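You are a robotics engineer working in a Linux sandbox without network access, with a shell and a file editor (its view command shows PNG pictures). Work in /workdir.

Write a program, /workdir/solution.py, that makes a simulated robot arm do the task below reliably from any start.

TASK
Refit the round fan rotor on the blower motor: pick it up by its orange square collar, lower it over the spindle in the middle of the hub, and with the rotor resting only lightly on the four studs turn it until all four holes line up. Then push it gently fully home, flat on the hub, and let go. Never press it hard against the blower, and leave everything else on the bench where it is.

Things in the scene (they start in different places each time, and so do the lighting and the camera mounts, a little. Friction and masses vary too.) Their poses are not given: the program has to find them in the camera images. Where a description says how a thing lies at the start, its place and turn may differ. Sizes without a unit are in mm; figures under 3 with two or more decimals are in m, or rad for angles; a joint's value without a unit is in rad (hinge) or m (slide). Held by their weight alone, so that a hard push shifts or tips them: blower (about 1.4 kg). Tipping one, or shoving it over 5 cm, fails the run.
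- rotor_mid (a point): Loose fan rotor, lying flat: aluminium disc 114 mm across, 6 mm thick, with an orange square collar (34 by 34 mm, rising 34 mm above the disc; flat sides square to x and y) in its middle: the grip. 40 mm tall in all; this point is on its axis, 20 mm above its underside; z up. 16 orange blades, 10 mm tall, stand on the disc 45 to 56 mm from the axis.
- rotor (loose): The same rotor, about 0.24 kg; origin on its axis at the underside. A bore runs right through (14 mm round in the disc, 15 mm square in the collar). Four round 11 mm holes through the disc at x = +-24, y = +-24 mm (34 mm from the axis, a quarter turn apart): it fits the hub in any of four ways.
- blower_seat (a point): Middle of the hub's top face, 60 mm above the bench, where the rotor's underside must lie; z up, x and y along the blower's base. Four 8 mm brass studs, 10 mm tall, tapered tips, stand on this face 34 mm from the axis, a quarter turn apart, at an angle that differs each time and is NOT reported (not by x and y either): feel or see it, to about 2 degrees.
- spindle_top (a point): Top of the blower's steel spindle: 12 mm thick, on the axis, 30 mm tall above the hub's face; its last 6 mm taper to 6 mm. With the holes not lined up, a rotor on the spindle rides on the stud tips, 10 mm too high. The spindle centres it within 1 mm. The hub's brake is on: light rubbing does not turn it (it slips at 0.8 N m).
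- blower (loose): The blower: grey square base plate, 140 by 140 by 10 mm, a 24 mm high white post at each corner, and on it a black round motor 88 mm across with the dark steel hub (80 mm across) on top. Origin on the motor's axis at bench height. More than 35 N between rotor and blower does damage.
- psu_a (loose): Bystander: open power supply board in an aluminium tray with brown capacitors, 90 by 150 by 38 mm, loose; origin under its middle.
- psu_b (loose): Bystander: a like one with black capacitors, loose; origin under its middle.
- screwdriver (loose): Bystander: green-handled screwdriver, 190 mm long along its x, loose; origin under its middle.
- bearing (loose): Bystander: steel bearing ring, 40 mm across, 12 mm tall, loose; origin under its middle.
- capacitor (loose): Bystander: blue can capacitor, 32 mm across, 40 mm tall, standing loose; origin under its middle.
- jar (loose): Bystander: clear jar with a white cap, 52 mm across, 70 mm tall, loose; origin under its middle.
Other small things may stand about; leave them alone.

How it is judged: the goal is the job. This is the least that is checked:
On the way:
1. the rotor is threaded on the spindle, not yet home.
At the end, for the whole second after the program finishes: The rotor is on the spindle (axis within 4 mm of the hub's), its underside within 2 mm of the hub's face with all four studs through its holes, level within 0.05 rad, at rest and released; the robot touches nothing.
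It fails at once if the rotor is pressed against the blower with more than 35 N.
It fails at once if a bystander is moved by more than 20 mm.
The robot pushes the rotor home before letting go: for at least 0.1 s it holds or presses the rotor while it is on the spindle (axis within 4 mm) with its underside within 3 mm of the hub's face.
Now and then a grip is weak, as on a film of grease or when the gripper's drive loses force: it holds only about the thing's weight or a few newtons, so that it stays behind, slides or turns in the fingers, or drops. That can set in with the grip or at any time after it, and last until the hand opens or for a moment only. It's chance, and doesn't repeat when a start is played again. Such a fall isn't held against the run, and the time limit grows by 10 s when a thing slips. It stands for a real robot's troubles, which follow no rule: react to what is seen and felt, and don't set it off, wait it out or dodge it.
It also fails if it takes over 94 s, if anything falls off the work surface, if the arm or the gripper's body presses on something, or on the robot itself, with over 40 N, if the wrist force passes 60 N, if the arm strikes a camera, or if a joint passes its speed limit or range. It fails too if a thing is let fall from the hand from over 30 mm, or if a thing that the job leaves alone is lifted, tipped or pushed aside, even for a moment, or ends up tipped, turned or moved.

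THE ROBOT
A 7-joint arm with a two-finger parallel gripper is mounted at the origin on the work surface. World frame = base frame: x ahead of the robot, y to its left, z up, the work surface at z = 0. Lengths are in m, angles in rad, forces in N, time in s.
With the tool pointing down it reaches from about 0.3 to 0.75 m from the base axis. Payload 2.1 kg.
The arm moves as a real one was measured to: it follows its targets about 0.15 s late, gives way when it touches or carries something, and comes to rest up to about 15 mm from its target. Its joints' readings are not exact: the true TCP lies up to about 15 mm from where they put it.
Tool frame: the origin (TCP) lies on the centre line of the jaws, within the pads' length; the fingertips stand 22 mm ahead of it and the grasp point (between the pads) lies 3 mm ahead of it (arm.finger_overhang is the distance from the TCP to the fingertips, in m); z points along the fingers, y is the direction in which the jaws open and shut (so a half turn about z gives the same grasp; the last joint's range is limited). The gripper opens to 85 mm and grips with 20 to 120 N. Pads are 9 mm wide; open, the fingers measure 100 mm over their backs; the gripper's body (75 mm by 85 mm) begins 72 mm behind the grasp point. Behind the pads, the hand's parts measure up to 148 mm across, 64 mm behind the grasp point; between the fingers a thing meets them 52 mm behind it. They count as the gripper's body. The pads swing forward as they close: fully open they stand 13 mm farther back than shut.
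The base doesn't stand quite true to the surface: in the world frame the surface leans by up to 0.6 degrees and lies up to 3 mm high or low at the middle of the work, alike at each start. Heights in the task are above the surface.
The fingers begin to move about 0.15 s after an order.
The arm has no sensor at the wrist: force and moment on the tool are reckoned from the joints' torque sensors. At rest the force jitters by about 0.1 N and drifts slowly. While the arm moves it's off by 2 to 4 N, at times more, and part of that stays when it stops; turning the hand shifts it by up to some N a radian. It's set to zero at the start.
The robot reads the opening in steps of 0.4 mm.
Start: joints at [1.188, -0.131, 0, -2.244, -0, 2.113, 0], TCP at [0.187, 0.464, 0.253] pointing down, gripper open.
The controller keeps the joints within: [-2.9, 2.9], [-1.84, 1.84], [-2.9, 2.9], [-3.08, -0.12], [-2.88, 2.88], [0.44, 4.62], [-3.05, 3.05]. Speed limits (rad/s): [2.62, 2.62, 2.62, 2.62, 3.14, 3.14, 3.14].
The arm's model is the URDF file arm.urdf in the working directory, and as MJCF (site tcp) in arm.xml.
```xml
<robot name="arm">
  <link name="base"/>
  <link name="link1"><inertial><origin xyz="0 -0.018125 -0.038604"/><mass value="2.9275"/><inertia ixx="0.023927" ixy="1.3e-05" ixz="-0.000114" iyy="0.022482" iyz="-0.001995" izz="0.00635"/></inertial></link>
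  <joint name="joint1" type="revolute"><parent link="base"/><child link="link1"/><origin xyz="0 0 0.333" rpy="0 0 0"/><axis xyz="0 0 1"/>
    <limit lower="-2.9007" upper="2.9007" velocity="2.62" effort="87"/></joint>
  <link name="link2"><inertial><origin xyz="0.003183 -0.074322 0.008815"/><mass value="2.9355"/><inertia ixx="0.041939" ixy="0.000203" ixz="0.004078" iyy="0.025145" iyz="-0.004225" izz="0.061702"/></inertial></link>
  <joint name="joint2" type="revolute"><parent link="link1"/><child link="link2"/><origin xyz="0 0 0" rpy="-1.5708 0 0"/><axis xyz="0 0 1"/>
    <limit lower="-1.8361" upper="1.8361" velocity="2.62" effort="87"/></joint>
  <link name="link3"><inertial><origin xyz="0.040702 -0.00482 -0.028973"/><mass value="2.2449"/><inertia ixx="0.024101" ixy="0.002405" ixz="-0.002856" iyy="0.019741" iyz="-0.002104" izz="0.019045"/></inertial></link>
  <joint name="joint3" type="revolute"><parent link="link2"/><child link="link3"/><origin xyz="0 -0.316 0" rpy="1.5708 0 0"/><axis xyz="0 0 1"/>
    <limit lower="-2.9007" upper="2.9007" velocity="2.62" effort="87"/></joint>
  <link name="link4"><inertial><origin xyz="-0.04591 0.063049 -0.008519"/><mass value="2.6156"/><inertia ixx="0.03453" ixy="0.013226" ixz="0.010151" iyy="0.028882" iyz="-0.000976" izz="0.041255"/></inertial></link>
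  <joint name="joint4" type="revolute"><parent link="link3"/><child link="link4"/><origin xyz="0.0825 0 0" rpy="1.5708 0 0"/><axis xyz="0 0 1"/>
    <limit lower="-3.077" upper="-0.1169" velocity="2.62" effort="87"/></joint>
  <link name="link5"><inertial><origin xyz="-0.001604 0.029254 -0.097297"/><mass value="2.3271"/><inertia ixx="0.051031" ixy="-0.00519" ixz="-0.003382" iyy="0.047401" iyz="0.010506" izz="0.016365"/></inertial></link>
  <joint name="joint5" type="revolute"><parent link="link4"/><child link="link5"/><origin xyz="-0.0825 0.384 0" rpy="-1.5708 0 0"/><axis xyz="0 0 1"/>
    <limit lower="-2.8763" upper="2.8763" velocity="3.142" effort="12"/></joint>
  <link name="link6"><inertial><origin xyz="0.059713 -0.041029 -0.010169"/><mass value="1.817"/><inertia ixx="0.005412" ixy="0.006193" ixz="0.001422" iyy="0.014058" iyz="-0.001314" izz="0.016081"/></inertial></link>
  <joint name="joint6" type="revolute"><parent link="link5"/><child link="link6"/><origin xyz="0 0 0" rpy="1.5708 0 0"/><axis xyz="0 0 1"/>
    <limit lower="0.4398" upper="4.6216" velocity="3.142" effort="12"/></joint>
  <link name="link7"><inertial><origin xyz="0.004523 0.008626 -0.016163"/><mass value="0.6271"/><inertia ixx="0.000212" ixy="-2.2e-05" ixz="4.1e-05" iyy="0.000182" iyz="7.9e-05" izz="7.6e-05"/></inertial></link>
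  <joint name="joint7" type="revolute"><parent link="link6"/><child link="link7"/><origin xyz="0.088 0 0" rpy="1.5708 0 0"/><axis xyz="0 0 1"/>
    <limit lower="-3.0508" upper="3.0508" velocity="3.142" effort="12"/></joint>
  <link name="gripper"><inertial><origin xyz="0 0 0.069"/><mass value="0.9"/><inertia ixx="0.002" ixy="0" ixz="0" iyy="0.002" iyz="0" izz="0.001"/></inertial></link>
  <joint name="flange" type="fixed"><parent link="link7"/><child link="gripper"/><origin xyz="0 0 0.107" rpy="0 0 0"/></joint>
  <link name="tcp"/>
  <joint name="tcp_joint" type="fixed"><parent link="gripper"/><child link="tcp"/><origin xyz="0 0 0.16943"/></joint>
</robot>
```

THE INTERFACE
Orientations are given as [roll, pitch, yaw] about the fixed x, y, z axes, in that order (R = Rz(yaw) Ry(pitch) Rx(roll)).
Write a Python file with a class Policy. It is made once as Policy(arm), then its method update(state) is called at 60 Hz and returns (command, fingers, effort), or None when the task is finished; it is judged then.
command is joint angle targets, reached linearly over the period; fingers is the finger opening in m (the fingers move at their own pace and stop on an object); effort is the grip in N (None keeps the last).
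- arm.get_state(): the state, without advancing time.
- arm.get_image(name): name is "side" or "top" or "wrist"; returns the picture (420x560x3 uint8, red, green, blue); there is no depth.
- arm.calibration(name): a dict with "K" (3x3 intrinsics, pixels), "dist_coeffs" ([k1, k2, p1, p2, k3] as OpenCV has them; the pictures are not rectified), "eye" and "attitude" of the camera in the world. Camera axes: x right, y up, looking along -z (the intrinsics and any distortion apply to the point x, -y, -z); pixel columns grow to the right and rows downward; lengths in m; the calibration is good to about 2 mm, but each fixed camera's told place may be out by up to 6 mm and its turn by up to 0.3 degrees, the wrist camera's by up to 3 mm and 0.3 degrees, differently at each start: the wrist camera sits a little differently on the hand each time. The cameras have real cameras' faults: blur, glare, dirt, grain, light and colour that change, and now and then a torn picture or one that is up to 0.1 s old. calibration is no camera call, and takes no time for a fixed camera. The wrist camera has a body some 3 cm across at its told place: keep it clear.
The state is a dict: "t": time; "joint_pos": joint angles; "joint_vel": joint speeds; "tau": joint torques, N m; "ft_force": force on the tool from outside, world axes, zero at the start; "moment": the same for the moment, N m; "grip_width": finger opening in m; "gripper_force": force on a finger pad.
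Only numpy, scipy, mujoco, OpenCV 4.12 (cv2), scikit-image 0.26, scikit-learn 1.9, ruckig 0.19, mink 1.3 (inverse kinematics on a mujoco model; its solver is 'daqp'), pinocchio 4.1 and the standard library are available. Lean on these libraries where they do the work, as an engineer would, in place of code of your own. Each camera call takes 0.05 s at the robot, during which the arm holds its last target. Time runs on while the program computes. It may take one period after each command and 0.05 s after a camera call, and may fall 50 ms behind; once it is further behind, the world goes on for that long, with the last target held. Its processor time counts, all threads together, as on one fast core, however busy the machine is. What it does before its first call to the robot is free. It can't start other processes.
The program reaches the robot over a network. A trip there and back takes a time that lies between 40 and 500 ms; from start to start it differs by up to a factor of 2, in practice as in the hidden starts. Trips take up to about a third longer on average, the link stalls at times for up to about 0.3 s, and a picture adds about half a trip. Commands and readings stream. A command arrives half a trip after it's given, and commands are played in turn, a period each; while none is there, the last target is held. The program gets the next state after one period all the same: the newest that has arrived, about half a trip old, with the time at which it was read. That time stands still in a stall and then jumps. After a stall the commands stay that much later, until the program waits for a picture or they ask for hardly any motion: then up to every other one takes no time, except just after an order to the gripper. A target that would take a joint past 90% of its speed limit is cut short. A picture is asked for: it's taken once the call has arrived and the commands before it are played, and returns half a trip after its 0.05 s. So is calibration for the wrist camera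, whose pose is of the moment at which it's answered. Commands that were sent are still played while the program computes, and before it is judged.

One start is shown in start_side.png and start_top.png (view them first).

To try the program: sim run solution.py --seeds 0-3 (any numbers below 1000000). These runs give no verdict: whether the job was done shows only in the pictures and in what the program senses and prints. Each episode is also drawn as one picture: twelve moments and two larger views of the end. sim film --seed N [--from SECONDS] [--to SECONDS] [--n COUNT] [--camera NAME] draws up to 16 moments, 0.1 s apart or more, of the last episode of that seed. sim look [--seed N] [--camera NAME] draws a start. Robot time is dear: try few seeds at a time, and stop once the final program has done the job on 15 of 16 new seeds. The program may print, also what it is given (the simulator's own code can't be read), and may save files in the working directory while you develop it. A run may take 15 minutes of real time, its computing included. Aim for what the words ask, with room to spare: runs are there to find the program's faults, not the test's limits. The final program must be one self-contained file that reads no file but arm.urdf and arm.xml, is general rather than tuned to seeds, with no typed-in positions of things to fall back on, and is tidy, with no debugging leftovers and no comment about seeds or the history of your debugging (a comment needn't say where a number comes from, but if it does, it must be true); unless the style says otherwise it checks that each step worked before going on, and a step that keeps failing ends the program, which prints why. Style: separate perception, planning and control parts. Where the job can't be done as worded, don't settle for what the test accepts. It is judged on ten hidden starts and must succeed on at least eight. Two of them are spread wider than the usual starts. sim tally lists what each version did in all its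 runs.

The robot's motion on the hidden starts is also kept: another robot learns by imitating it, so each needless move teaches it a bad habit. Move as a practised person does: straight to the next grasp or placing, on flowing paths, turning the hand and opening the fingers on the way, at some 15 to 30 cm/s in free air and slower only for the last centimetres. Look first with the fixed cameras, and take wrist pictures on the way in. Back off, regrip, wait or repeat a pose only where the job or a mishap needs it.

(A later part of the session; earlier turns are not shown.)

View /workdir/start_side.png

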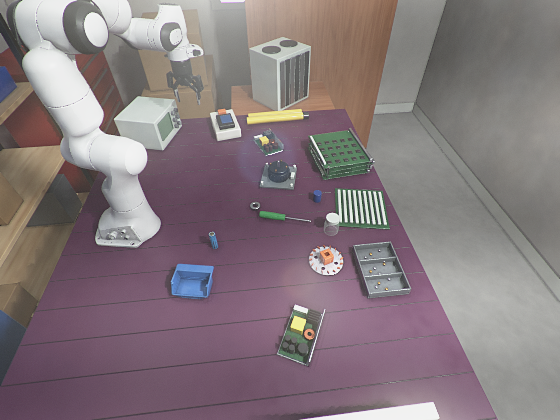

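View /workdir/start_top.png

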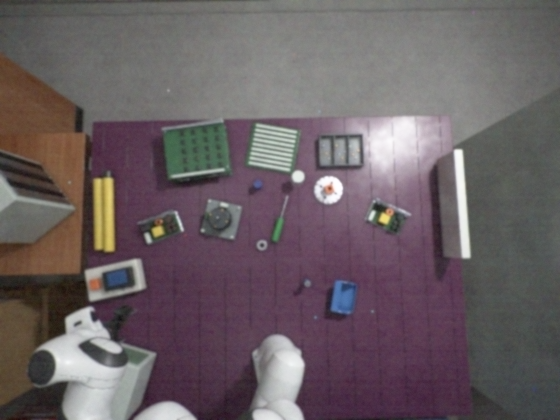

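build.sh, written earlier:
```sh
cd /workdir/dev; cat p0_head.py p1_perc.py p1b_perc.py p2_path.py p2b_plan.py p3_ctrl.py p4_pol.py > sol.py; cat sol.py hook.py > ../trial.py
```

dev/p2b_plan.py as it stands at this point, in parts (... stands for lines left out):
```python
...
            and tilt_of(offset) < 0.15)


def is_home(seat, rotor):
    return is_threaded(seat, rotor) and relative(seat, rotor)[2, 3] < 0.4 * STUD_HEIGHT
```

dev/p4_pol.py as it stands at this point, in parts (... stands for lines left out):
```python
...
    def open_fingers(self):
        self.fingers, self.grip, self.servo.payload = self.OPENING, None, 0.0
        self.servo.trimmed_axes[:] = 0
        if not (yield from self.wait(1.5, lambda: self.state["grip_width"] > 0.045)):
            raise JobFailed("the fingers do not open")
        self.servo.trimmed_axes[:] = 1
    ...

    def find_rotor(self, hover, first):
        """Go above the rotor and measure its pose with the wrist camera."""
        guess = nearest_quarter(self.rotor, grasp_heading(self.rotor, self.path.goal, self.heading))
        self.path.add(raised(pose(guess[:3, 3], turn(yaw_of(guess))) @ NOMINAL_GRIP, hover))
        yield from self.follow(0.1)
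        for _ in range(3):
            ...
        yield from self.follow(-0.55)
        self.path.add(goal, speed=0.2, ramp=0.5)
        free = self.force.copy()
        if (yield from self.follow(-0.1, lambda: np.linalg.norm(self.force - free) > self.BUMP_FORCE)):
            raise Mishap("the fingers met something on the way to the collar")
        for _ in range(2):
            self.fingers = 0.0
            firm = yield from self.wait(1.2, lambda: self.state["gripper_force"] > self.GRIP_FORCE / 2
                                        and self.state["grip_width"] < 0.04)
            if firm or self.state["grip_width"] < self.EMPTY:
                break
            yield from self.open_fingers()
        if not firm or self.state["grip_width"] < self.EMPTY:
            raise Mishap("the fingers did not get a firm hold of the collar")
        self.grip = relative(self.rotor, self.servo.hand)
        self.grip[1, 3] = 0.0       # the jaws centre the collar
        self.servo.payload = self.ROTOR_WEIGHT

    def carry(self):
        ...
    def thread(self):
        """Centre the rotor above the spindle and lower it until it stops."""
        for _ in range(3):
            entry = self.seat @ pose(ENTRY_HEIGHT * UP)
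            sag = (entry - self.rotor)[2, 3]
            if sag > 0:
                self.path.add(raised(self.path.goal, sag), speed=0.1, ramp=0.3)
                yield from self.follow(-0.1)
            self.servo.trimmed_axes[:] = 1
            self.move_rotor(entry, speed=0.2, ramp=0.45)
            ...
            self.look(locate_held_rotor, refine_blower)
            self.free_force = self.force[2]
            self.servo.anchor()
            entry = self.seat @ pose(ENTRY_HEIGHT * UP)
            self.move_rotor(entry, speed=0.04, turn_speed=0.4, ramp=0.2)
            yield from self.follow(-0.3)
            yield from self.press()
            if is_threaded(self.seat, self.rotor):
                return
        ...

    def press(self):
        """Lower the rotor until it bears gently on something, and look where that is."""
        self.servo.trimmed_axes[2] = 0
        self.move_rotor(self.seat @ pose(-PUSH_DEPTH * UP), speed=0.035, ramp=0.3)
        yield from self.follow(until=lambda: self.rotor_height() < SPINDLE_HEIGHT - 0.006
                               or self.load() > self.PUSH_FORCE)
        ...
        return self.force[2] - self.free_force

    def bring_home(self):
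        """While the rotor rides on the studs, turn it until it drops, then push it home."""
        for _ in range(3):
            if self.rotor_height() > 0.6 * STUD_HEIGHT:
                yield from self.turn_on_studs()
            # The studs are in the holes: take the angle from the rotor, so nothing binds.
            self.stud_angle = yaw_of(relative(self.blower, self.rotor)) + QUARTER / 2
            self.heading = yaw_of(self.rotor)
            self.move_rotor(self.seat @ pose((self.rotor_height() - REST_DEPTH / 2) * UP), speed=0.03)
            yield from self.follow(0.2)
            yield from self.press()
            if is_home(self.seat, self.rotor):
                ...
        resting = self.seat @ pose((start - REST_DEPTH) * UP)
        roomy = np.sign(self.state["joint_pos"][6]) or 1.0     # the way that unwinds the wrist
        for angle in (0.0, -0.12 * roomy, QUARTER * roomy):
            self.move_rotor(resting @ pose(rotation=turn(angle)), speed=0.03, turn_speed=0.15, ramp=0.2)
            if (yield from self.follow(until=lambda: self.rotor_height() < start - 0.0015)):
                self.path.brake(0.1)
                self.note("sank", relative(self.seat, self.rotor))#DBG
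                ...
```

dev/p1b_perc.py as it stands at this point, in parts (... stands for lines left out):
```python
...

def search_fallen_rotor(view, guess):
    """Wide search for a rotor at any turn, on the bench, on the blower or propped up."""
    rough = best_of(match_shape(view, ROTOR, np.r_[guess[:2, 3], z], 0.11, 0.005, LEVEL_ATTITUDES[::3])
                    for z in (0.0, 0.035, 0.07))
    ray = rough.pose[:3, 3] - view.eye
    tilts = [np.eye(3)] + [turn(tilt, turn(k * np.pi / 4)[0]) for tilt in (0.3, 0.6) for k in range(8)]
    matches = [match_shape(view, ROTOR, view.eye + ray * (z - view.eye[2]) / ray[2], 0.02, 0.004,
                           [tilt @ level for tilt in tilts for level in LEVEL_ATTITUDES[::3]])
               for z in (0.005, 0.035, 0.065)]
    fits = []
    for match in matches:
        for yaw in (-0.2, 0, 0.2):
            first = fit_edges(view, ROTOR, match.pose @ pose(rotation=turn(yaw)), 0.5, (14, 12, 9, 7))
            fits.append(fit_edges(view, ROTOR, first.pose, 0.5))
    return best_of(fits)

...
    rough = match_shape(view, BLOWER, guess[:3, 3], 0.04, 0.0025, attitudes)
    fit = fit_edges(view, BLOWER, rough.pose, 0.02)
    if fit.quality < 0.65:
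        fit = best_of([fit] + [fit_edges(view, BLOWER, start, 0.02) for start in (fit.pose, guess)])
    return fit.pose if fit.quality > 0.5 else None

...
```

```bash
cd /workdir/dev; python3 - <<'E'
def sub(f,*pairs):
    s=open(f).read()
    for a,b in pairs:
        assert a in s,(f,a); s=s.replace(a,b)
    open(f,'w').write(s)
sub('p2b_plan.py',("< 0.4 * STUD_HEIGHT","< STUD_HEIGHT / 2"),("def is_home(seat, rotor):\n",'def is_home(seat, rotor):\n    """A threaded rotor either rides on the studs or lies on the hub."""\n'))
sub('p4_pol.py',('''            entry = self.seat @ pose(ENTRY_HEIGHT * UP)
            sag = (entry - self.rotor)[2, 3]
            if sag > 0:
                self.path.add(raised(self.path.goal, sag), speed=0.1, ramp=0.3)
''','''            entry = self.seat @ pose(ENTRY_HEIGHT * UP)
            too_low = (entry @ self.grip - self.path.goal)[2, 3]
            if too_low > 0:
                self.path.add(raised(self.path.goal, too_low), speed=0.1, ramp=0.3)
'''),('''then push it home."""
''','''then push it home."""
        self.servo.trimmed_axes[:] = 0
'''),
('''        guess = nearest_quarter(self.rotor, grasp_heading(self.rotor, self.path.goal, self.heading))
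''','''        heading = grasp_heading(self.rotor, self.path.goal, self.heading)
        guess = nearest_quarter(self.rotor, heading)
'''),
('''        if (yield from self.follow(-0.1, lambda: np.linalg.norm(self.force - free) > self.BUMP_FORCE)):
''','''        bumped = yield from self.follow(
            -0.1, until=lambda: np.linalg.norm(self.force - free) > self.BUMP_FORCE)
        if bumped:
'''),
('''            firm = yield from self.wait(1.2, lambda: self.state["gripper_force"] > self.GRIP_FORCE / 2
                                        and self.state["grip_width"] < 0.04)
''','''            firm = yield from self.wait(
                1.2, until=lambda: (self.state["gripper_force"] > self.GRIP_FORCE / 2
                                    and self.state["grip_width"] < 0.04))
'''),
('''            self.move_rotor(self.seat @ pose((self.rotor_height() - REST_DEPTH / 2) * UP), speed=0.03)
''','''            eased = self.seat @ pose((self.rotor_height() - REST_DEPTH / 2) * UP)
            self.move_rotor(eased, speed=0.03)
'''),
('''pose(rotation=turn(angle)), speed=0.03, turn_speed=0.15, ramp=0.2)''','''pose(rotation=turn(angle)),
                            speed=0.03, turn_speed=0.15, ramp=0.2)'''),
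('''        self.grip[1, 3] = 0.0       # the jaws centre the collar
''',''),
("self.wait(1.5, lambda","self.wait(1.5, until=lambda"),
('''        self.servo.trimmed_axes[2] = 0
''','''        # An axis is left untrimmed once contact can block it, or the trim would build up force.
        self.servo.trimmed_axes[2] = 0
'''))
sub('p1b_perc.py',('''    rough = best_of(match_shape(view, ROTOR, np.r_[guess[:2, 3], z], 0.11, 0.005, LEVEL_ATTITUDES[::3])
''','''    levels = LEVEL_ATTITUDES[::3]
    rough = best_of(match_shape(view, ROTOR, np.r_[guess[:2, 3], z], 0.11, 0.005, levels)
'''),("level in LEVEL_ATTITUDES[::3]","level in levels"),("[turn(tilt, turn(k * np.pi / 4)[0]) for tilt in (0.3, 0.6) for k in range(8)]","[turn(tilt, turn(k * np.pi / 4)[0])\n                           for tilt in (0.3, 0.6) for k in range(8)]"),
('''            first = fit_edges(view, ROTOR, match.pose @ pose(rotation=turn(yaw)), 0.5, (14, 12, 9, 7))
''','''            start = match.pose @ pose(rotation=turn(yaw))
            first = fit_edges(view, ROTOR, start, 0.5, reaches=(14, 12, 9, 7))
'''),("        fit = best_of([fit] + [fit_edges(view, BLOWER, start, 0.02) for start in (fit.pose, guess)])","        retries = [fit_edges(view, BLOWER, start, 0.02) for start in (fit.pose, guess)]\n        fit = best_of([fit] + retries)"))
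E
sh build.sh; grep -v '#DBG' sol.py | python3 -c "import sys; print(sys.stdin.read().rstrip())" > ../solution.py; awk 'length>100' ../solution.py; cat ../solution.py | head -420
```

```bash
cd /workdir; tail -n +421 solution.py
```

```text
"""Refit the fan rotor on the blower motor.

Perception   finds rotor and blower by matching and edge-fitting their known shapes.
Planning     turns those poses into hand poses and smooth paths.
Control      makes the soft, sticky arm follow the paths.
Policy       sequences the job, checks each step and recovers from a slipping grip.

Lengths are in m, angles in rad; poses are 4x4 matrices.
"""
from collections import deque, namedtuple

import cv2
import mink
import mujoco
import numpy as np
from scipy.spatial.transform import Rotation

cv2.setNumThreads(1)

DT = 1 / 60
QUARTER = np.pi / 2
UP = np.array([0.0, 0.0, 1.0])

DISC_RADIUS, DISC_TOP = 0.057, 0.006
COLLAR_HALF, COLLAR_TOP = 0.017, 0.040
HOLE_OFFSET = 0.024
STUD_CIRCLE, STUD_HEIGHT = 0.034, 0.010
HUB_TOP, SPINDLE_HEIGHT = 0.060, 0.030


def pose(position=(0, 0, 0), rotation=np.eye(3)):
    matrix = np.eye(4)
    matrix[:3, :3], matrix[:3, 3] = rotation, position
    return matrix


def turn(angle, axis=UP):
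    return Rotation.from_rotvec(angle * np.asarray(axis, float)).as_matrix()


def moved(frame, shift, rotation=(0, 0, 0)):
    """The pose shifted, and turned about its own origin by a world-frame rotation vector."""
    return pose(frame[:3, 3] + shift, turn(1, rotation) @ frame[:3, :3])


def relative(base, frame):
    """A pose as seen from another."""
    return np.linalg.inv(base) @ frame


def transform(frame, points):
    return np.asarray(points) @ frame[:3, :3].T + frame[:3, 3]


def yaw_of(frame):
    return np.arctan2(frame[1, 0], frame[0, 0])


def tilt_of(frame):
    return np.arccos(np.clip(frame[2, 2], -1, 1))


def rotation_between(start, end):
    """World-frame rotation vector that turns one pose's attitude into another's."""
    return Rotation.from_matrix(end[:3, :3] @ start[:3, :3].T).as_rotvec()


def wrap(angle, period=2 * np.pi):
    return (angle + period / 2) % period - period / 2


# ---------------------------------------------------------------- perception

Prism = namedtuple("Prism", "x y half_x half_y round bottom top colour")
Edges = namedtuple("Edges", "points outward drop channel polarity")
Fit = namedtuple("Fit", "pose quality")
BRIGHTNESS, WARMTH = 0, 1
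CORNERS = [(1, 1), (-1, 1), (-1, -1), (1, -1)]
POST_OFFSET, POST_RADIUS, POST_TOP = 0.060, 0.005, 0.024
LEVEL_ATTITUDES = [turn(k * QUARTER / 8) for k in range(8)]


def cylinder(x, y, radius, bottom, top, colour=None):
    return Prism(x, y, radius, radius, True, bottom, top, colour)


def box(x, y, half_x, half_y, bottom, top, colour=None):
    return Prism(x, y, half_x, half_y, False, bottom, top, colour)


def circle_edges(x, y, z, radius, count, channel, polarity, drop=0.0):
    """Edge samples; polarity is +1 where the inside is usually the brighter, 0 if unknown.

    `drop` is the height of a like-coloured wall below the edge: where that wall
    faces the camera, its foot is the visible outline.
    """
    angles = np.arange(count) * 2 * np.pi / count
    outward = np.c_[np.cos(angles), np.sin(angles), np.zeros(count)]
    return Edges((x, y, z) + radius * outward, outward,
                 *(np.full(count, value) for value in (drop, channel, polarity)))


def square_edges(z, half, per_side, channel, polarity, drop=0.0):
    along = np.linspace(-0.85 * half, 0.85 * half, per_side)
    side = np.c_[np.full(per_side, half), along, np.full(per_side, z)]
    turns = [turn(k * QUARTER) for k in range(4)]
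    return Edges(np.vstack([side @ r.T for r in turns]),
                 np.repeat([r[:, 0] for r in turns], per_side, axis=0),
                 *(np.full(4 * per_side, value) for value in (drop, channel, polarity)))


def join_edges(parts):
    return Edges(*(np.concatenate(field) for field in zip(*parts)))


class Shape:
    """A part as upright prisms, listed bottom to top, and its sharp visible edges."""

    def __init__(self, prisms, edges=None, match_height=0.0, plane_weights=None):
        self.prisms, self.edges = prisms, edges
        self.match_height, self.plane_weights = match_height, plane_weights

    def hides(self, frame, points, eye, margin, least_rise=0.0):
        """Which world points are hidden by parts of the shape over `least_rise` above them."""
        inverse = np.linalg.inv(frame)
        points = transform(inverse, points)
        rays = transform(inverse, eye) - points
        slopes = rays[:, :2] / rays[:, 2:]
        hidden = np.zeros(len(points), bool)
        for p in self.prisms:
            for z in np.linspace(p.bottom, p.top, 4):
                rise = z - points[:, 2]
                dx = np.abs(points[:, 0] + slopes[:, 0] * rise - p.x) / (p.half_x + margin)
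                dy = np.abs(points[:, 1] + slopes[:, 1] * rise - p.y) / (p.half_y + margin)
                inside = np.hypot(dx, dy) < 1 if p.round else np.maximum(dx, dy) < 1
                hidden |= inside & (rise > least_rise)
        return hidden

    def draw(self, frame, eye, plane, cells, step, background):
        """The shape as the eye sees it against a level plane, centred on its axis."""
        fine = 2
        canvas = np.empty((fine * (2 * cells + 1),) * 2 + (3,), np.uint8)
        canvas[:] = background
        for p in self.prisms:
            angles = np.arange(20) * np.pi / 10
            unit = np.c_[np.cos(angles), np.sin(angles)] if p.round else np.array(CORNERS)
            outline = (p.x, p.y) + unit * (p.half_x, p.half_y)
            corners = transform(frame, np.c_[np.tile(outline, (2, 1)),
                                             np.repeat([p.bottom, p.top], len(outline))])
            flat = eye + (corners - eye) * ((plane - eye[2]) / (corners[:, 2:] - eye[2]))
            pixels = ((flat[:, :2] - frame[:2, 3]) / step + cells + 0.5) * fine - 0.5
            hull = cv2.convexHull(np.rint(pixels * 16).astype(np.int32))
            cv2.fillConvexPoly(canvas, hull, p.colour, shift=4)
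        return cv2.resize(canvas, None, fx=1 / fine, fy=1 / fine, interpolation=cv2.INTER_AREA)


ROTOR = Shape(
    [cylinder(0, 0, DISC_RADIUS, 0, DISC_TOP, (185, 185, 185))]
    + [cylinder(a * HOLE_OFFSET, b * HOLE_OFFSET, 0.0055, DISC_TOP, DISC_TOP, (60, 50, 60))
       for a, b in CORNERS]
    + [box(0, 0, COLLAR_HALF, COLLAR_HALF, DISC_TOP, COLLAR_TOP, (215, 135, 90)),
       box(0, 0, 0.007, 0.007, COLLAR_TOP, COLLAR_TOP, (110, 65, 55))],
    join_edges([circle_edges(0, 0, DISC_TOP, DISC_RADIUS, 90, BRIGHTNESS, 1, drop=DISC_TOP),
                square_edges(COLLAR_TOP, COLLAR_HALF, 10, WARMTH, 1),
                square_edges(COLLAR_TOP, 0.0075, 4, WARMTH, -1)]
               + [circle_edges(a * HOLE_OFFSET, b * HOLE_OFFSET, DISC_TOP, 0.0055, 16,
                               BRIGHTNESS, -1) for a, b in CORNERS]),
    match_height=DISC_TOP, plane_weights=(0.45, 0.3, 0.25))

BLOWER = Shape(
    [box(0, 0, 0.070, 0.070, 0, 0.010, (120, 122, 135))]
    + [cylinder(a * POST_OFFSET, b * POST_OFFSET, POST_RADIUS, 0.010, POST_TOP, (210, 210, 210))
       for a, b in CORNERS]
    + [cylinder(0, 0, 0.044, 0.010, 0.052, (45, 45, 50)),
       cylinder(0, 0, 0.040, 0.052, HUB_TOP, (65, 68, 72)),
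       cylinder(0, 0, 0.006, HUB_TOP, HUB_TOP + SPINDLE_HEIGHT, (110, 110, 115))],
    join_edges([square_edges(0.010, 0.070, 24, BRIGHTNESS, 0),
                circle_edges(0, 0, HUB_TOP, 0.040, 40, BRIGHTNESS, 0),
                circle_edges(0, 0, HUB_TOP + SPINDLE_HEIGHT, 0.003, 10, BRIGHTNESS, 1)]
               + [circle_edges(a * POST_OFFSET, b * POST_OFFSET, POST_TOP, POST_RADIUS, 16,
                               BRIGHTNESS, 1) for a, b in CORNERS]),
    match_height=0.030, plane_weights=(0.5, 0.5, 0))


def finger_occluder(hand, opening):
    """The fingers and their linkage as a (shape, pose) pair that hides what lies behind."""
    prisms = [box(0, 0, 0.020, 0.075, 0.070, 0.075)]
    for side in (-1, 1):
        prisms += [box(0, side * (opening / 2 + 0.005), 0.009, 0.007, -0.022, 0.020),
                   box(0, side * (opening / 2 + 0.012), 0.016, 0.018, 0.018, 0.050)]
    return Shape(prisms), hand @ pose(rotation=turn(np.pi, (1, 0, 0)))


def camera_pose(calibration):
    """Pose of a camera with OpenCV's axes (x right, y down, z ahead)."""
    attitude = Rotation.from_euler("xyz", calibration["attitude"]).as_matrix()
    return pose(calibration["eye"], attitude @ np.diag([1.0, -1.0, -1.0]))


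def colour_planes(image):
    """Brightness, purple and warmth in logarithms, so that shade leaves the hues alone."""
    mix = np.array([[0.33, 0.33, 0.33], [0.5, -1.0, 0.5], [1.0, 0.0, -1.0]], np.float32)
    smooth = cv2.GaussianBlur(image.astype(np.float32), (0, 0), 0.8)
    return cv2.transform(cv2.log(smooth + 20), mix)


def correlate(large, small, weights, mask=None):
    """Weighted mean over the colour planes of the normalised cross-correlation."""
    total = 0
    for weight, a, b in zip(weights, cv2.split(large), cv2.split(small)):
        if weight:
            scores = cv2.matchTemplate(a, b, cv2.TM_CCOEFF_NORMED, mask=mask)
            total = total + weight * np.nan_to_num(scores, posinf=0, neginf=0)
    return total


def bench_colour(pixels):
    """The bench's hue, at the exposure that the shapes' colours are given for."""
    median = np.median(pixels.reshape(-1, 3), axis=0) + 1
    return np.minimum(median * 85 / median.mean(), 255)


class View:
    """One picture, the camera that took it, and the things that block its view."""

    def __init__(self, image, calibration, frame=None, occluders=()):
        self.image = image
        self.K, self.distortion = calibration["K"], calibration["dist_coeffs"]
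        self.frame = camera_pose(calibration) if frame is None else frame
        self.eye = self.frame[:3, 3]
        self.occluders = list(occluders)
        red, green, blue = cv2.split(cv2.GaussianBlur(image.astype(np.float32), (0, 0), 0.8))
        self.channels = ((red + green + blue) / 3, red - blue)

    def project(self, points):
        local = (points - self.eye) @ self.frame[:3, :3]
        xy = np.clip(local[:, :2] / np.maximum(local[:, 2:], 1e-3), -1.2, 1.2)
        r2 = np.sum(xy ** 2, axis=1, keepdims=True)
        k1, k2, p1, p2, k3 = self.distortion
        xy = (xy * (1 + r2 * (k1 + r2 * (k2 + r2 * k3)) + 2 * xy @ [[p2], [p1]]) + r2 * [p2, p1])
        return xy * self.K.diagonal()[:2] + self.K[:2, 2]

    def sees(self, points):
        pixels = self.project(points)
        seen = np.all((pixels > 3) & (pixels < np.array(self.image.shape[1::-1]) - 4), axis=1)
        for shape, frame in self.occluders:
            seen &= ~shape.hides(frame, points, self.eye, margin=0.003)
        return seen

    @staticmethod
    def sample(image, pixels):
        return cv2.remap(image, pixels.astype(np.float32), None, cv2.INTER_LINEAR,
                         borderMode=cv2.BORDER_REPLICATE)

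    def rectify(self, xs, ys, z):
        """The picture laid out on a level grid (rows along y), and where it is valid."""
        points = np.stack(np.meshgrid(xs, ys, [z]), axis=-1).reshape(-1, 3)
        size = (len(ys), len(xs))
        return (self.sample(self.image, self.project(points).reshape(*size, 2)),
                self.sees(points).reshape(size))


def match_shape(view, shape, guess, reach, step, attitudes=LEVEL_ATTITUDES):
    """Best of the attitudes, and best place within `reach` of the guessed origin."""
    radius = 1.25 * shape.prisms[0].half_x + 0.3 * reach
    cells, slack = int(radius / step), int(reach / step)
    grid = np.arange(-cells, cells + 1) * step
    plane = guess[2] + shape.match_height
    patch, valid = view.rectify(guess[0] + grid, guess[1] + grid, plane)
    if valid.mean() < 0.15:
        return Fit(pose(guess), 0.0)
    wide = np.linspace(-2.5 * radius, 2.5 * radius, 25)
    around, seen = view.rectify(guess[0] + wide, guess[1] + wide, plane)
    background = bench_colour(around[seen])
    patch = colour_planes(patch)
    mask = None if valid.all() else valid.astype(np.uint8)
    best = Fit(pose(guess), 0.0)
    for attitude in attitudes:
        model = shape.draw(pose(guess, attitude), view.eye, plane, cells + slack, step, background)
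        scores = correlate(colour_planes(model), patch, shape.plane_weights, mask)
        _, score, _, corner = cv2.minMaxLoc(scores)
        if score > best.quality:
            shift = (slack - np.array(corner)) * step
            best = Fit(pose(guess + np.r_[shift, 0], attitude), score)
    return best


def search_bench(views, shape):
    """Find a shape anywhere within the arm's reach in the fixed cameras' pictures."""
    step, cells = 0.005, 16
    xs, ys = np.arange(0.15, 0.90, step), np.arange(-0.70, 0.70, step)
    total = 0
    for view in views:
        bench, _ = view.rectify(xs, ys, shape.match_height)
        background = bench_colour(bench[::4, ::4])
        model = np.mean([colour_planes(shape.draw(
            pose((xs.mean(), ys.mean(), 0), turn(yaw)), view.eye, shape.match_height,
            cells, step, background)) for yaw in np.arange(3) * QUARTER / 3], axis=0)
        scores = correlate(colour_planes(bench), model, shape.plane_weights)
        total = total + cv2.dilate(scores, np.ones((3, 3)))
    found = []
    for _ in range(4):
        column, row = cv2.minMaxLoc(total)[3]
        cv2.circle(total, (column, row), cells, -len(views), -1)
        guess = np.array([xs[column + cells], ys[row + cells], 0.0])
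        fits = [match_shape(view, shape, guess, 0.022, 0.003) for view in views]
        weights = np.array([fit.quality for fit in fits]) ** 4 + 1e-9
        position = np.average([fit.pose[:3, 3] for fit in fits], axis=0, weights=weights)
        yaw = np.angle(weights @ [np.exp(4j * yaw_of(fit.pose)) for fit in fits]) / 4
        found.append(Fit(pose(position, turn(yaw)), np.mean([fit.quality for fit in fits])))
    return max(found, key=lambda fit: fit.quality)


def find_edges(view, shape, frame, reach):
    """For each visible edge sample: its point, image normal, offset to the edge, contrast."""
    edges = shape.edges
    outward = edges.outward @ frame[:3, :3].T
    points = transform(frame, edges.points)
    wall_seen = np.sum(outward * (view.eye - points), axis=1) > 0
    points -= np.outer(edges.drop * wall_seen, frame[:3, 2])
    keep = view.sees(points) & ~shape.hides(frame, points, view.eye, 0.001, DISC_TOP + 0.001)
    points, outward = points[keep], outward[keep]
    if len(points) < 20:
        return None
    pixels = view.project(points)
    tangent = view.project(points + 1e-4 * np.cross(frame[:3, 2], outward)) - pixels
    normals = np.c_[-tangent[:, 1], tangent[:, 0]] / np.linalg.norm(tangent, axis=1, keepdims=True)
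    offsets = np.arange(-reach - 1, reach + 1.01, 0.5)
    lines = pixels[:, None] + offsets[:, None] * normals[:, None]
    profiles = np.where(edges.channel[keep, None] == BRIGHTNESS,
                        *(view.sample(channel, lines) for channel in view.channels))
    fall, offsets = profiles[:, :-2] - profiles[:, 2:], offsets[2:-2]
    strength = np.abs(fall) * np.where(edges.polarity[keep, None] * fall < 0, 0.35, 1.0)
    left, middle, right = strength[:, :-2], strength[:, 1:-1], strength[:, 2:]
    peaks = np.where((middle >= left) & (middle > right), middle, 0)
    at = np.arange(len(points)), np.argmax(peaks / (1 + (offsets / reach) ** 2), axis=1)
    curvature = np.maximum(2 * middle[at] - left[at] - right[at], 1e-6)
    shift = np.clip(0.25 * (right[at] - left[at]) / curvature, -0.25, 0.25)
    return points, normals, offsets[at[1]] + shift, peaks[at]


def fit_edges(view, shape, guess, tilt_spread, reaches=(9, 7, 5, 3, 2.5, 2.5)):
    """Refine a pose so that the shape's edges lie on the picture's (robust Gauss-Newton)."""
    frame = guess.copy()
    prior = 1 / np.array([0.03, 0.03, 0.02, tilt_spread, tilt_spread, 0.5]) ** 2
    for reach in reaches:
        found = find_edges(view, shape, frame, reach)
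        if found is None:
            return Fit(guess, 0.0)
        points, normals, offsets, contrast = found
        motions = [np.broadcast_to(axis, points.shape) for axis in np.eye(3)]
        motions += [np.cross(axis, points - frame[:3, 3]) for axis in np.eye(3)]
        pixels = view.project(points)
        jacobian = np.stack([np.sum((view.project(points + 1e-5 * m) - pixels) * normals, axis=1)
                             for m in motions], axis=1) / 1e-5
        drift = np.r_[frame[:3, 3] - guess[:3, 3], rotation_between(guess, frame)]
        misses = np.zeros(len(points))
        for _ in range(5):
            weights = np.minimum(contrast / 8, 1) / (1 + (misses / (0.2 * reach)) ** 2)
            weighted = jacobian.T * weights
            change = np.linalg.solve(weighted @ jacobian + np.diag(prior),
                                     weighted @ offsets - prior * drift)
            misses = offsets - jacobian @ change
        frame = moved(frame, change[:3], change[3:])
    return Fit(frame, np.mean((np.abs(misses) < 1.0) & (contrast > 1.5)))


def find_stud_angle(view, blower):
    """The studs' angle on the hub, and how clearly the brass stands out there."""
    angles = np.arange(720) * np.pi / 360
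    ring = np.c_[np.cos(angles), np.sin(angles), np.zeros(720)]
    points = np.vstack([transform(blower, (STUD_CIRCLE + offset) * ring
                                  + (HUB_TOP + 0.7 * STUD_HEIGHT) * UP)
                        for offset in (-0.002, 0, 0.002)])
    seen = view.sees(points)
    if not seen.any():
        return 0.0, 0.0
    warmth = view.sample(view.channels[WARMTH], view.project(points)[None])[0]
    warmth = np.where(seen, warmth - np.median(warmth[seen]), 0)
    folded = warmth.reshape(-1, 180).mean(axis=0)
    smooth = cv2.GaussianBlur(np.tile(folded, 3)[None], (0, 0), 6)[0, 180:360]
    return angles[np.argmax(smooth)], smooth.max()


def best_of(fits):
    return max(fits, key=lambda fit: fit.quality)


def survey(top, side):
    """Rough poses of rotor and blower, and the studs' angle, from the fixed cameras."""
    rotor, blower = (search_bench([top, side], shape) for shape in (ROTOR, BLOWER))
    if min(rotor.quality, blower.quality) < 0.55:
        return None
    in_side = match_shape(side, BLOWER, blower.pose[:3, 3], 0.025, 0.003, [blower.pose[:3, :3]])
    return rotor.pose, blower.pose, find_stud_angle(side, in_side.pose)[0]


def locate_rotor(view, guess):
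    """Precise pose of a rotor lying near a guessed pose, or None."""
    attitudes = [turn(yaw) @ guess[:3, :3] for yaw in (-0.2, 0, 0.2)]
    rough = match_shape(view, ROTOR, guess[:3, 3], 0.04, 0.0025, attitudes)
    fit = fit_edges(view, ROTOR, rough.pose, 0.05)
    if fit.quality < 0.75:
        fit = best_of([fit, search_fallen_rotor(view, guess)])
    return fit.pose if fit.quality > 0.6 else None


def search_fallen_rotor(view, guess):
    """Wide search for a rotor at any turn, on the bench, on the blower or propped up."""
    levels = LEVEL_ATTITUDES[::3]
    rough = best_of(match_shape(view, ROTOR, np.r_[guess[:2, 3], z], 0.11, 0.005, levels)
                    for z in (0.0, 0.035, 0.07))
    ray = rough.pose[:3, 3] - view.eye
    tilts = [np.eye(3)] + [turn(tilt, turn(k * np.pi / 4)[0])
                           for tilt in (0.3, 0.6) for k in range(8)]
    matches = [match_shape(view, ROTOR, view.eye + ray * (z - view.eye[2]) / ray[2], 0.02, 0.004,
                           [tilt @ level for tilt in tilts for level in levels])
               for z in (0.005, 0.035, 0.065)]
    fits = []
    for match in matches:
```

```text
        for yaw in (-0.2, 0, 0.2):
            start = match.pose @ pose(rotation=turn(yaw))
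            first = fit_edges(view, ROTOR, start, 0.5, reaches=(14, 12, 9, 7))
            fits.append(fit_edges(view, ROTOR, first.pose, 0.5))
    return best_of(fits)


def locate_held_rotor(view, expected):
    """Pose of the rotor in the fingers, allowing for a slide or a tip on the pads, or None."""
    best = fit_edges(view, ROTOR, expected, 0.1)
    if best.quality < 0.72:
        pivot = pose(0.75 * COLLAR_TOP * UP)
        slips = [pivot @ pose(-slide * UP, turn(tip, (0, 1, 0))) @ np.linalg.inv(pivot)
                 for slide in (-0.006, 0.006, 0.014, 0.022) for tip in (-0.25, 0, 0.25)]
        best = best_of([best] + [fit_edges(view, ROTOR, expected @ slip, 0.3) for slip in slips])
    return best.pose if best.quality > 0.6 else None


def locate_blower(view, guess):
    """Precise pose of the blower from a rough one, or None."""
    attitudes = [turn(yaw) @ guess[:3, :3] for yaw in (-0.1, 0, 0.1)]
    rough = match_shape(view, BLOWER, guess[:3, 3], 0.04, 0.0025, attitudes)
    fit = fit_edges(view, BLOWER, rough.pose, 0.02)
    if fit.quality < 0.65:
        retries = [fit_edges(view, BLOWER, start, 0.02) for start in (fit.pose, guess)]
        fit = best_of([fit] + retries)
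    return fit.pose if fit.quality > 0.5 else None


def refine_blower(view, known):
    """The blower's pose from the part of its base that shows past the rotor, or None."""
    fit = fit_edges(view, BLOWER, known, 0.003)
    return fit.pose if fit.quality > 0.6 else locate_blower(view, known)


# ---------------------------------------------------------------- planning

def azimuth(frame):
    return np.arctan2(frame[1, 3], frame[0, 3])


def hand_turn(start, goal):
    """Rotation vector between two hand poses, the way round that the last joint can go."""
    rotation = rotation_between(start, goal)
    first, last = (azimuth(p) + wrap(yaw_of(p) - azimuth(p)) for p in (start, goal))
    if abs(last - first - rotation[2]) > np.pi:
        rotation *= 1 - 2 * np.pi / np.linalg.norm(rotation)
    return rotation


class Stroke:
    """A straight move with a turn, at a steady speed between two smooth ramps."""

    def __init__(self, shift, rotation, cruise, ramp, time=0.0):
        self.shift, self.rotation = shift, rotation
        self.cruise, self.ramp, self.time = cruise, ramp, time
        self.duration = cruise + ramp

    def progress(self):
        def ramped(t):
            u = np.clip(t / self.ramp, 0, 1)
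            return self.ramp * (u / 2 - np.sin(np.pi * u) / (2 * np.pi)) + max(t - self.ramp, 0)
        return min((ramped(self.time) - ramped(self.time - self.cruise)) / self.cruise, 1.0)


class Path:
    """The hand's reference pose: a sum of strokes, which blend where they overlap."""

    def __init__(self, start):
        self.hold(start)

    def hold(self, start):
        """Drop all strokes and stand at a pose."""
        self.origin = self.goal = self.previous = self.pose = start
        self.strokes = []

    def add(self, goal, speed=0.28, turn_speed=1.3, ramp=0.55):
        """Go on to a pose, starting now, at no more than the given speeds."""
        shift, rotation = goal[:3, 3] - self.goal[:3, 3], hand_turn(self.goal, goal)
        cruise = max(np.linalg.norm(shift) / speed, np.linalg.norm(rotation) / turn_speed)
        ramp = max(min(ramp, np.sqrt(cruise * ramp)), 0.15)
        self.strokes.append(Stroke(shift, rotation, max(cruise, ramp), ramp))
        self.goal = goal

    def brake(self, seconds=0.35):
        """Come smoothly to rest, as in the second half of a stroke at the present speed."""
        shift = (self.pose[:3, 3] - self.previous[:3, 3]) / DT * seconds / 2
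        rotation = rotation_between(self.previous, self.pose) / DT * seconds / 2
        self.origin, self.goal = (moved(self.pose, k * shift, k * rotation) for k in (-1, 1))
        self.strokes = [Stroke(2 * shift, 2 * rotation, seconds, seconds, time=seconds)]

    def time_left(self):
        return max((stroke.duration - stroke.time for stroke in self.strokes), default=0.0)

    def advance(self):
        self.previous, self.pose = self.pose, self.origin
        for stroke in self.strokes:
            stroke.time += DT
            share = stroke.progress()
            self.pose = moved(self.pose, share * stroke.shift, share * stroke.rotation)
        if self.time_left() <= 0:
            self.hold(self.goal)
        return self.pose


GRASP_HEIGHT = 0.035        # TCP above the rotor's underside
HOVER_HEIGHT = 0.100        # TCP above the grasp, where the rotor is looked at
CARRY_HEIGHT = 0.060        # rotor above the hub while it travels
LOOK_BACK = 0.090           # rotor short of the spindle, where the hub is still in view
ENTRY_HEIGHT = SPINDLE_HEIGHT + 0.012
PUSH_DEPTH = 0.010          # aiming this far below the seat, the soft arm pushes with some 8 N
REST_DEPTH = 0.006          # and this far below the studs' tips, it rests on them lightly
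RETREAT_HEIGHT = 0.070
SEARCH_HEIGHT = 0.220       # TCP above the bench while looking for a fallen rotor
NOMINAL_GRIP = pose(GRASP_HEIGHT * UP, turn(np.pi, (1, 0, 0)))   # hand in the rotor's frame


def raised(frame, height):
    """The pose moved straight up in the world."""
    return moved(frame, height * UP)


def nearest_quarter(frame, yaw):
    """Of a four-fold part's equivalent poses, the one nearest to a heading."""
    return frame @ pose(rotation=turn(QUARTER * np.round(wrap(yaw - yaw_of(frame)) / QUARTER)))


def seat_pose(blower, stud_angle, yaw):
    """The rotor's pose when home with its holes on the studs, nearest to a heading."""
    return nearest_quarter(blower @ pose(HUB_TOP * UP, turn(stud_angle - QUARTER / 2)), yaw)


def limit_heading(yaw, place, limit):
    """The nearest heading that turns the last joint no more than `limit` at this place."""
    return azimuth(place) + np.clip(wrap(yaw - azimuth(place)), -limit, limit)


def carry_heading(rotor, blower):
    """A hand heading at which the wrist camera leads the way to the blower."""
    back = rotor[:2, 3] - blower[:2, 3]
    return limit_heading(np.arctan2(back[1], back[0]), blower, 1.5)


def grasp_heading(rotor, hand, final_heading):
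    """A heading on the way from the hand's present one to the final one."""
    lead = np.clip((yaw_of(hand) - final_heading) / 2, -QUARTER / 2, QUARTER / 2)
    return limit_heading(final_heading + lead, rotor, 2.0)


def look_pose(seat, start):
    """Rotor pose on the way from `start` to the seat from which the camera sees the hub."""
    back = start[:2, 3] - seat[:2, 3]
    bearing = np.clip(wrap(np.arctan2(back[1], back[0]) - yaw_of(seat)), -0.85, 0.85)
    return seat @ pose(turn(bearing) @ (LOOK_BACK, 0, CARRY_HEIGHT))


def is_threaded(seat, rotor):
    offset = relative(seat, rotor)
    return (np.hypot(*offset[:2, 3]) < 0.006 and offset[2, 3] < SPINDLE_HEIGHT - 0.008
            and tilt_of(offset) < 0.15)


def is_home(seat, rotor):
    """A threaded rotor either rides on the studs or lies on the hub."""
    return is_threaded(seat, rotor) and relative(seat, rotor)[2, 3] < STUD_HEIGHT / 2


# ---------------------------------------------------------------- control

class Kinematics:
    """Forward and inverse kinematics of the TCP."""

    def __init__(self, start):
        self.model = mujoco.MjModel.from_xml_path("arm.xml")
        self.data = mujoco.MjData(self.model)
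        self.configuration = mink.Configuration(self.model, np.array(start))
        self.task = mink.FrameTask("tcp", "site", position_cost=1.0, orientation_cost=0.5)
        self.elbow = mink.PostureTask(self.model, cost=[0, 0, 0.1, 0, 0, 0, 0], gain=0.05)
        self.elbow.set_target(np.array(start))
        self.limits = [mink.ConfigurationLimit(self.model, min_distance_from_limits=0.08)]

    def forward(self, joints):
        self.data.qpos[:] = joints
        mujoco.mj_kinematics(self.model, self.data)
        return pose(self.data.site_xpos[0], self.data.site_xmat[0].reshape(3, 3))

    def dynamics(self, joints):
        """The Jacobians of the TCP and of the flange, and the joint-space inertia."""
        self.forward(joints)
        mujoco.mj_fwdPosition(self.model, self.data)
        tcp, flange, inertia = np.zeros((6, 7)), np.zeros((6, 7)), np.zeros((7, 7))
        mujoco.mj_jacSite(self.model, self.data, tcp[:3], tcp[3:], 0)
        mujoco.mj_jacBody(self.model, self.data, flange[:3], flange[3:],
                          self.model.body("gripper").id)
        for row, axis in zip(inertia, np.eye(7)):
            mujoco.mj_mulM(self.model, self.data, row, axis)
        return tcp, flange, inertia

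    def track(self, target):
        """Joint angles for a pose close to the previous one."""
        self.task.set_target(mink.SE3.from_matrix(target))
        for _ in range(2):
            step = mink.solve_ik(self.configuration, [self.task, self.elbow], 1.0, "daqp",
                                 damping=1e-6, limits=self.limits)
            self.configuration.integrate_inplace(step, 1.0)
        return self.configuration.q


class Servo:
    """Joint targets that make the hand follow a path despite lag, sag and friction.

    The arm behaves as damped springs at the joints and at the flange, with dry
    friction in the joints; the figures below are fitted to its logged motion.
    """

    JOINT_STIFFNESS = np.array([32, 27, 65, 21, 32, 26, 12])
    JOINT_DAMPING = np.array([5.8, 7.3, 5.3, 5.6, 4.0, 2.2, 1.2])
    FLANGE_STIFFNESS = np.repeat([715, 13], 3)
    FLANGE_DAMPING = np.repeat([45, 2.2], 3)
    FRICTION = np.array([0.73, 0.93, 0.88, 0.84, 0.73, 0.9, 0.5])
    LAG_STEPS = 14          # from a command to the reading that shows its effect
    TRIM_GAIN = 1.5         # 1/s
    TRIM_LIMIT = np.repeat([0.008, 0.03], 3)
    SLOW = np.repeat([0.04, 0.2], 3)

    def __init__(self, joints):
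        self.kinematics = Kinematics(joints)
        self.observe(joints, np.zeros(7))
        self.path = Path(self.hand)
        self.history = deque([self.joints] * self.LAG_STEPS, maxlen=self.LAG_STEPS)
        self.trim = np.zeros(6)
        self.feed = np.zeros(7)
        self.payload = 0.0
        self.trimmed_axes = np.ones(6)

    def observe(self, joints, speeds):
        self.joints, self.speeds = np.array(joints), np.array(speeds)
        self.hand = self.kinematics.forward(joints)

    def anchor(self):
        """Restart the path where the hand has come to rest."""
        self.path.hold(self.hand)
        self.history.extend([self.kinematics.track(self.hand)] * self.LAG_STEPS)

    def command(self):
        reference = self.kinematics.track(self.path.advance())
        speed = (reference - self.history[-1]) / DT
        acceleration = (speed - (self.history[-1] - self.history[-2]) / DT) / DT
        due, due_speed = self.history[0], (self.history[1] - self.history[0]) / DT
        self.history.append(reference)
        jacobian, flange, inertia = self.kinematics.dynamics(reference)
        stiffness = np.diag(self.JOINT_STIFFNESS) + flange.T * self.FLANGE_STIFFNESS @ flange
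        damping = np.diag(self.JOINT_DAMPING) + flange.T * self.FLANGE_DAMPING @ flange

        # The lag is known only roughly, so errors are trusted only along slow axes.
        pace = np.abs(jacobian @ np.c_[speed, due_speed, self.speeds]).max(axis=1) / self.SLOW
        trust = self.trimmed_axes / (1 + pace ** 2 + (np.linalg.norm(pace) / 3) ** 2)
        error = np.clip(jacobian @ (due - self.joints), -self.TRIM_LIMIT / 2, self.TRIM_LIMIT / 2)
        self.trim += self.TRIM_GAIN * DT * trust * error
        self.trim = np.clip(self.trim, -self.TRIM_LIMIT, self.TRIM_LIMIT)

        drag = damping @ speed + self.FRICTION * np.clip(speed / 0.01, -1, 1)
        torque = inertia @ np.clip(acceleration, -4, 4) + 0.9 * drag + jacobian[2] * self.payload
        self.feed += 0.6 * (np.linalg.solve(stiffness, torque) - self.feed)
        return reference + self.feed + np.linalg.lstsq(jacobian, self.trim, rcond=None)[0]


# ---------------------------------------------------------------- the job

class JobFailed(Exception):
    """A step keeps failing; the message says why."""


class Mishap(Exception):
    """The rotor is not, or no longer, in the fingers: it must be found and picked again."""


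class Policy:
    """Runs the job as a generator that yields once per control period."""

    OPENING = 0.066         # clears the collar and stays inside the blades
    EMPTY = 0.026           # narrower than this, the fingers hold nothing
    GRIP_FORCE = 70.0
    ROTOR_WEIGHT = 2.4
    PUSH_FORCE = 7.0        # a lowering stops at this force
    BUMP_FORCE = 14.0       # an approach stops at this force

    def __init__(self, arm):
        self.arm = arm
        self.state = arm.get_state()
        self.servo = Servo(self.state["joint_pos"])
        self.path = self.servo.path
        self.calibration = {name: arm.calibration(name) for name in ("top", "side", "wrist")}
        self.mount = relative(self.servo.hand, camera_pose(self.calibration["wrist"]))
        self.fingers = self.OPENING
        self.force = np.zeros(3)
        self.free_force = 0.0       # upward force reading with the held rotor touching nothing
        self.grip = None            # the hand's pose in the rotor's frame while it is held
        self.rotor = self.blower = self.stud_angle = self.heading = None
        self.steps = self.job()

    def update(self, state):
        self.observe(state)
        try:
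            next(self.steps)
        except StopIteration:
            return None
        except JobFailed as reason:
            print(f"Giving up: {reason}.")
            return None
        return self.servo.command(), self.fingers, self.GRIP_FORCE

    # Sensing

    def observe(self, state):
        self.state = state
        self.servo.observe(state["joint_pos"], state["joint_vel"])
        self.force += 0.3 * (state["ft_force"] - self.force)
        if self.grip is not None and state["grip_width"] > self.EMPTY:
            self.rotor = self.servo.hand @ np.linalg.inv(self.grip)

    @property
    def seat(self):
        return seat_pose(self.blower, self.stud_angle, self.heading)

    def fixed_views(self):
        return [View(self.arm.get_image(name), self.calibration[name]) for name in ("top", "side")]

    def wrist_view(self):
        image = self.arm.get_image("wrist")
        self.observe(self.arm.get_state())
        hand = self.servo.hand
        return View(image, self.calibration["wrist"], hand @ self.mount,
                    [finger_occluder(hand, self.state["grip_width"])])

    def look(self, find_rotor, find_blower):
        """Measure rotor and blower in one wrist picture, which is returned."""
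        for _ in range(3):
            view = self.wrist_view()
            self.check_grip()
            rotor = find_rotor(view, self.rotor)
            if rotor is None:
                continue
            view.occluders.append((ROTOR, rotor))
            blower = find_blower(view, self.blower)
            if blower is not None:
                self.rotor, self.blower = nearest_quarter(rotor, yaw_of(self.rotor)), blower
                if self.grip is not None:
                    self.grip = relative(self.rotor, self.servo.hand)
                return view
        if rotor is None and self.state["gripper_force"] < self.GRIP_FORCE / 10:
            raise Mishap("the rotor is neither felt nor seen between the fingers")
        part = "rotor" if rotor is None else "blower"
        raise JobFailed(f"the wrist camera cannot make out the {part}")

    def check_grip(self):
        if self.grip is not None and self.state["grip_width"] < self.EMPTY:
            raise Mishap("the rotor slipped out of the fingers")

    # Moving

    def wait(self, seconds, until=lambda: False):
        """Let time pass; returns whether the condition ended the wait."""
        for _ in range(round(seconds / DT)):
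            self.check_grip()
            if until():
                return True
            yield
        return False

    def follow(self, settle=0.0, until=lambda: False):
        """Wait for the end of the path, plus `settle` seconds (less, if negative)."""
        return (yield from self.wait(self.path.time_left() + settle, until))

    def move_rotor(self, goal, **pace):
        self.path.add(goal @ self.grip, **pace)

    def open_fingers(self):
        self.fingers, self.grip, self.servo.payload = self.OPENING, None, 0.0
        self.servo.trimmed_axes[:] = 0
        if not (yield from self.wait(1.5, until=lambda: self.state["grip_width"] > 0.045)):
            raise JobFailed("the fingers do not open")
        self.servo.trimmed_axes[:] = 1

    # Steps

    def job(self):
        self.look_over_bench()
        hover = HOVER_HEIGHT
        for attempt in range(5):
            try:
                yield from self.find_rotor(hover, first=attempt == 0)
                yield from self.grasp()
                if is_threaded(self.seat, self.rotor):
                    self.heading, self.free_force = yaw_of(self.rotor), self.force[2]
                    yield from self.bring_home()
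                else:
                    yield from self.carry()
                    yield from self.thread()
                    if not is_home(self.seat, self.rotor):
                        yield from self.bring_home()
                yield from self.let_go()
                if is_home(self.seat, self.rotor):
                    print("The rotor is home.")
                    return
                print("The rotor is not home after letting go; taking it again.")
                hover = RETREAT_HEIGHT
            except Mishap as mishap:
                print(f"Trying again: {mishap}.")
                yield from self.recover()
                hover = self.path.goal[2, 3] - self.rotor[2, 3] - GRASP_HEIGHT
        raise JobFailed("the rotor was still not home after five grasps")

    def look_over_bench(self):
        for _ in range(3):
            found = survey(*self.fixed_views())
            if found is not None:
                self.rotor, self.blower, self.stud_angle = found
                self.heading = carry_heading(self.rotor, self.blower)
                self.heading = yaw_of(self.seat)
                return
        raise JobFailed("the fixed cameras do not show both rotor and blower")

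    def find_rotor(self, hover, first):
        """Go above the rotor and measure its pose with the wrist camera."""
        heading = grasp_heading(self.rotor, self.path.goal, self.heading)
        guess = nearest_quarter(self.rotor, heading)
        self.path.add(raised(pose(guess[:3, 3], turn(yaw_of(guess))) @ NOMINAL_GRIP, hover))
        yield from self.follow(0.1)
        for _ in range(3):
            view = self.wrist_view()
            rotor = locate_rotor(view, guess)
            if rotor is not None:
                break
        else:
            raise Mishap("the rotor is not where it was expected")
        if tilt_of(rotor) > 0.9:
            raise JobFailed("the rotor lies too steeply to be taken by its collar")
        self.rotor = nearest_quarter(rotor, yaw_of(guess))
        if first:
            # The fixed cameras and the arm disagree by much the same amount at the blower.
            self.blower = moved(self.blower, rotor[:3, 3] - guess[:3, 3])
        elif np.hypot(*(rotor - self.blower)[:2, 3]) < 0.04:
            view.occluders.append((ROTOR, rotor))
            blower = locate_blower(view, self.blower)
            self.blower = self.blower if blower is None else blower

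    def grasp(self):
        """Come down the rotor's axis and close on the collar."""
        goal = self.rotor @ NOMINAL_GRIP
        offset = relative(goal, self.path.goal)[:3, 3]
        self.path.add(goal @ pose(offset[2] * UP), ramp=0.4)
        yield from self.follow(-0.55)
        self.path.add(goal, speed=0.2, ramp=0.5)
        free = self.force.copy()
        bumped = yield from self.follow(
            -0.1, until=lambda: np.linalg.norm(self.force - free) > self.BUMP_FORCE)
        if bumped:
            raise Mishap("the fingers met something on the way to the collar")
        for _ in range(2):
            self.fingers = 0.0
            firm = yield from self.wait(
                1.2, until=lambda: (self.state["gripper_force"] > self.GRIP_FORCE / 2
                                    and self.state["grip_width"] < 0.04))
            if firm or self.state["grip_width"] < self.EMPTY:
                break
            yield from self.open_fingers()
        if not firm or self.state["grip_width"] < self.EMPTY:
            raise Mishap("the fingers did not get a firm hold of the collar")
        self.grip = relative(self.rotor, self.servo.hand)
        self.servo.payload = self.ROTOR_WEIGHT

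    def carry(self):
        """Lift the rotor, bring it near the blower and measure the hub and its studs."""
        goal = look_pose(self.seat, self.rotor) @ self.grip
        self.path.add(raised(self.path.goal, max(goal[2, 3] - self.path.goal[2, 3], 0.05)),
                      speed=0.25, ramp=0.4)
        yield from self.wait(0.35)
        self.path.add(goal)
        yield from self.follow(0.05)
        view = self.look(locate_held_rotor, locate_blower)
        angle, clarity = find_stud_angle(view, self.blower)
        if clarity > 8:
            self.stud_angle = angle
        self.heading = yaw_of(self.seat)

    def thread(self):
        """Centre the rotor above the spindle and lower it until it stops."""
        for _ in range(3):
            entry = self.seat @ pose(ENTRY_HEIGHT * UP)
            too_low = (entry @ self.grip - self.path.goal)[2, 3]
            if too_low > 0:
                self.path.add(raised(self.path.goal, too_low), speed=0.1, ramp=0.3)
                yield from self.follow(-0.1)
            self.servo.trimmed_axes[:] = 1
            self.move_rotor(entry, speed=0.2, ramp=0.45)
            yield from self.follow(0.12)
            self.look(locate_held_rotor, refine_blower)
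            self.free_force = self.force[2]
            self.servo.anchor()
            entry = self.seat @ pose(ENTRY_HEIGHT * UP)
            self.move_rotor(entry, speed=0.04, turn_speed=0.4, ramp=0.2)
            yield from self.follow(-0.3)
            yield from self.press()
            if is_threaded(self.seat, self.rotor):
                return
        raise JobFailed("the rotor does not go onto the spindle")

    def press(self):
        """Lower the rotor until it bears gently on something, and look where that is."""
        # An axis is left untrimmed once contact can block it, or the trim would build up force.
        self.servo.trimmed_axes[2] = 0
        self.move_rotor(self.seat @ pose(-PUSH_DEPTH * UP), speed=0.035, ramp=0.3)
        yield from self.follow(until=lambda: self.rotor_height() < SPINDLE_HEIGHT - 0.006
                               or self.load() > self.PUSH_FORCE)
        self.servo.trimmed_axes[:] = 0
        if (yield from self.follow(until=lambda: self.load() > self.PUSH_FORCE)):
            self.path.brake(0.1)
        yield from self.follow(0.1)
        self.look(locate_held_rotor, refine_blower)

    def rotor_height(self):
        return relative(self.blower, self.rotor)[2, 3] - HUB_TOP

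    def load(self):
        return self.force[2] - self.free_force

    def bring_home(self):
        """While the rotor rides on the studs, turn it until it drops, then push it home."""
        self.servo.trimmed_axes[:] = 0
        for _ in range(3):
            if self.rotor_height() > 0.6 * STUD_HEIGHT:
                yield from self.turn_on_studs()
            # The studs are in the holes: take the angle from the rotor, so nothing binds.
            self.stud_angle = yaw_of(relative(self.blower, self.rotor)) + QUARTER / 2
            self.heading = yaw_of(self.rotor)
            eased = self.seat @ pose((self.rotor_height() - REST_DEPTH / 2) * UP)
            self.move_rotor(eased, speed=0.03)
            yield from self.follow(0.2)
            yield from self.press()
            if is_home(self.seat, self.rotor):
                return
        raise JobFailed("the rotor does not go down over the studs")

    def turn_on_studs(self):
        """Rest the rotor lightly on the studs and turn it until it starts to sink."""
        start = self.rotor_height()
        resting = self.seat @ pose((start - REST_DEPTH) * UP)
        roomy = np.sign(self.state["joint_pos"][6]) or 1.0     # the way that unwinds the wrist
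        for angle in (0.0, -0.12 * roomy, QUARTER * roomy):
            self.move_rotor(resting @ pose(rotation=turn(angle)),
                            speed=0.03, turn_speed=0.15, ramp=0.2)
            if (yield from self.follow(until=lambda: self.rotor_height() < start - 0.0015)):
                self.path.brake(0.1)
                return
        self.look(locate_held_rotor, refine_blower)

    def let_go(self):
        """Ease off, open, draw straight up and look at the result."""
        eased = self.servo.hand
        self.path.add(eased, speed=0.04, ramp=0.15)
        yield from self.open_fingers()
        self.path.add(raised(eased, RETREAT_HEIGHT), speed=0.2, ramp=0.4)
        yield from self.follow(0.05)
        self.look(locate_held_rotor, refine_blower)

    def recover(self):
        """Stop, open, rise clear of the bench, and work out where the rotor went."""
        self.path.brake()
        yield from self.open_fingers()
        self.path.add(raised(self.path.goal, max(SEARCH_HEIGHT - self.path.goal[2, 3], 0.0)))
        yield from self.follow()
        seen = best_of(search_bench([view], ROTOR) for view in self.fixed_views())
        if seen.quality > 0.62 and np.hypot(*(seen.pose - self.rotor)[:2, 3]) < 0.3:
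            self.rotor = seen.pose
        else:
            self.rotor = pose(np.r_[self.rotor[:2, 3], 0.0], turn(yaw_of(self.rotor)))
```

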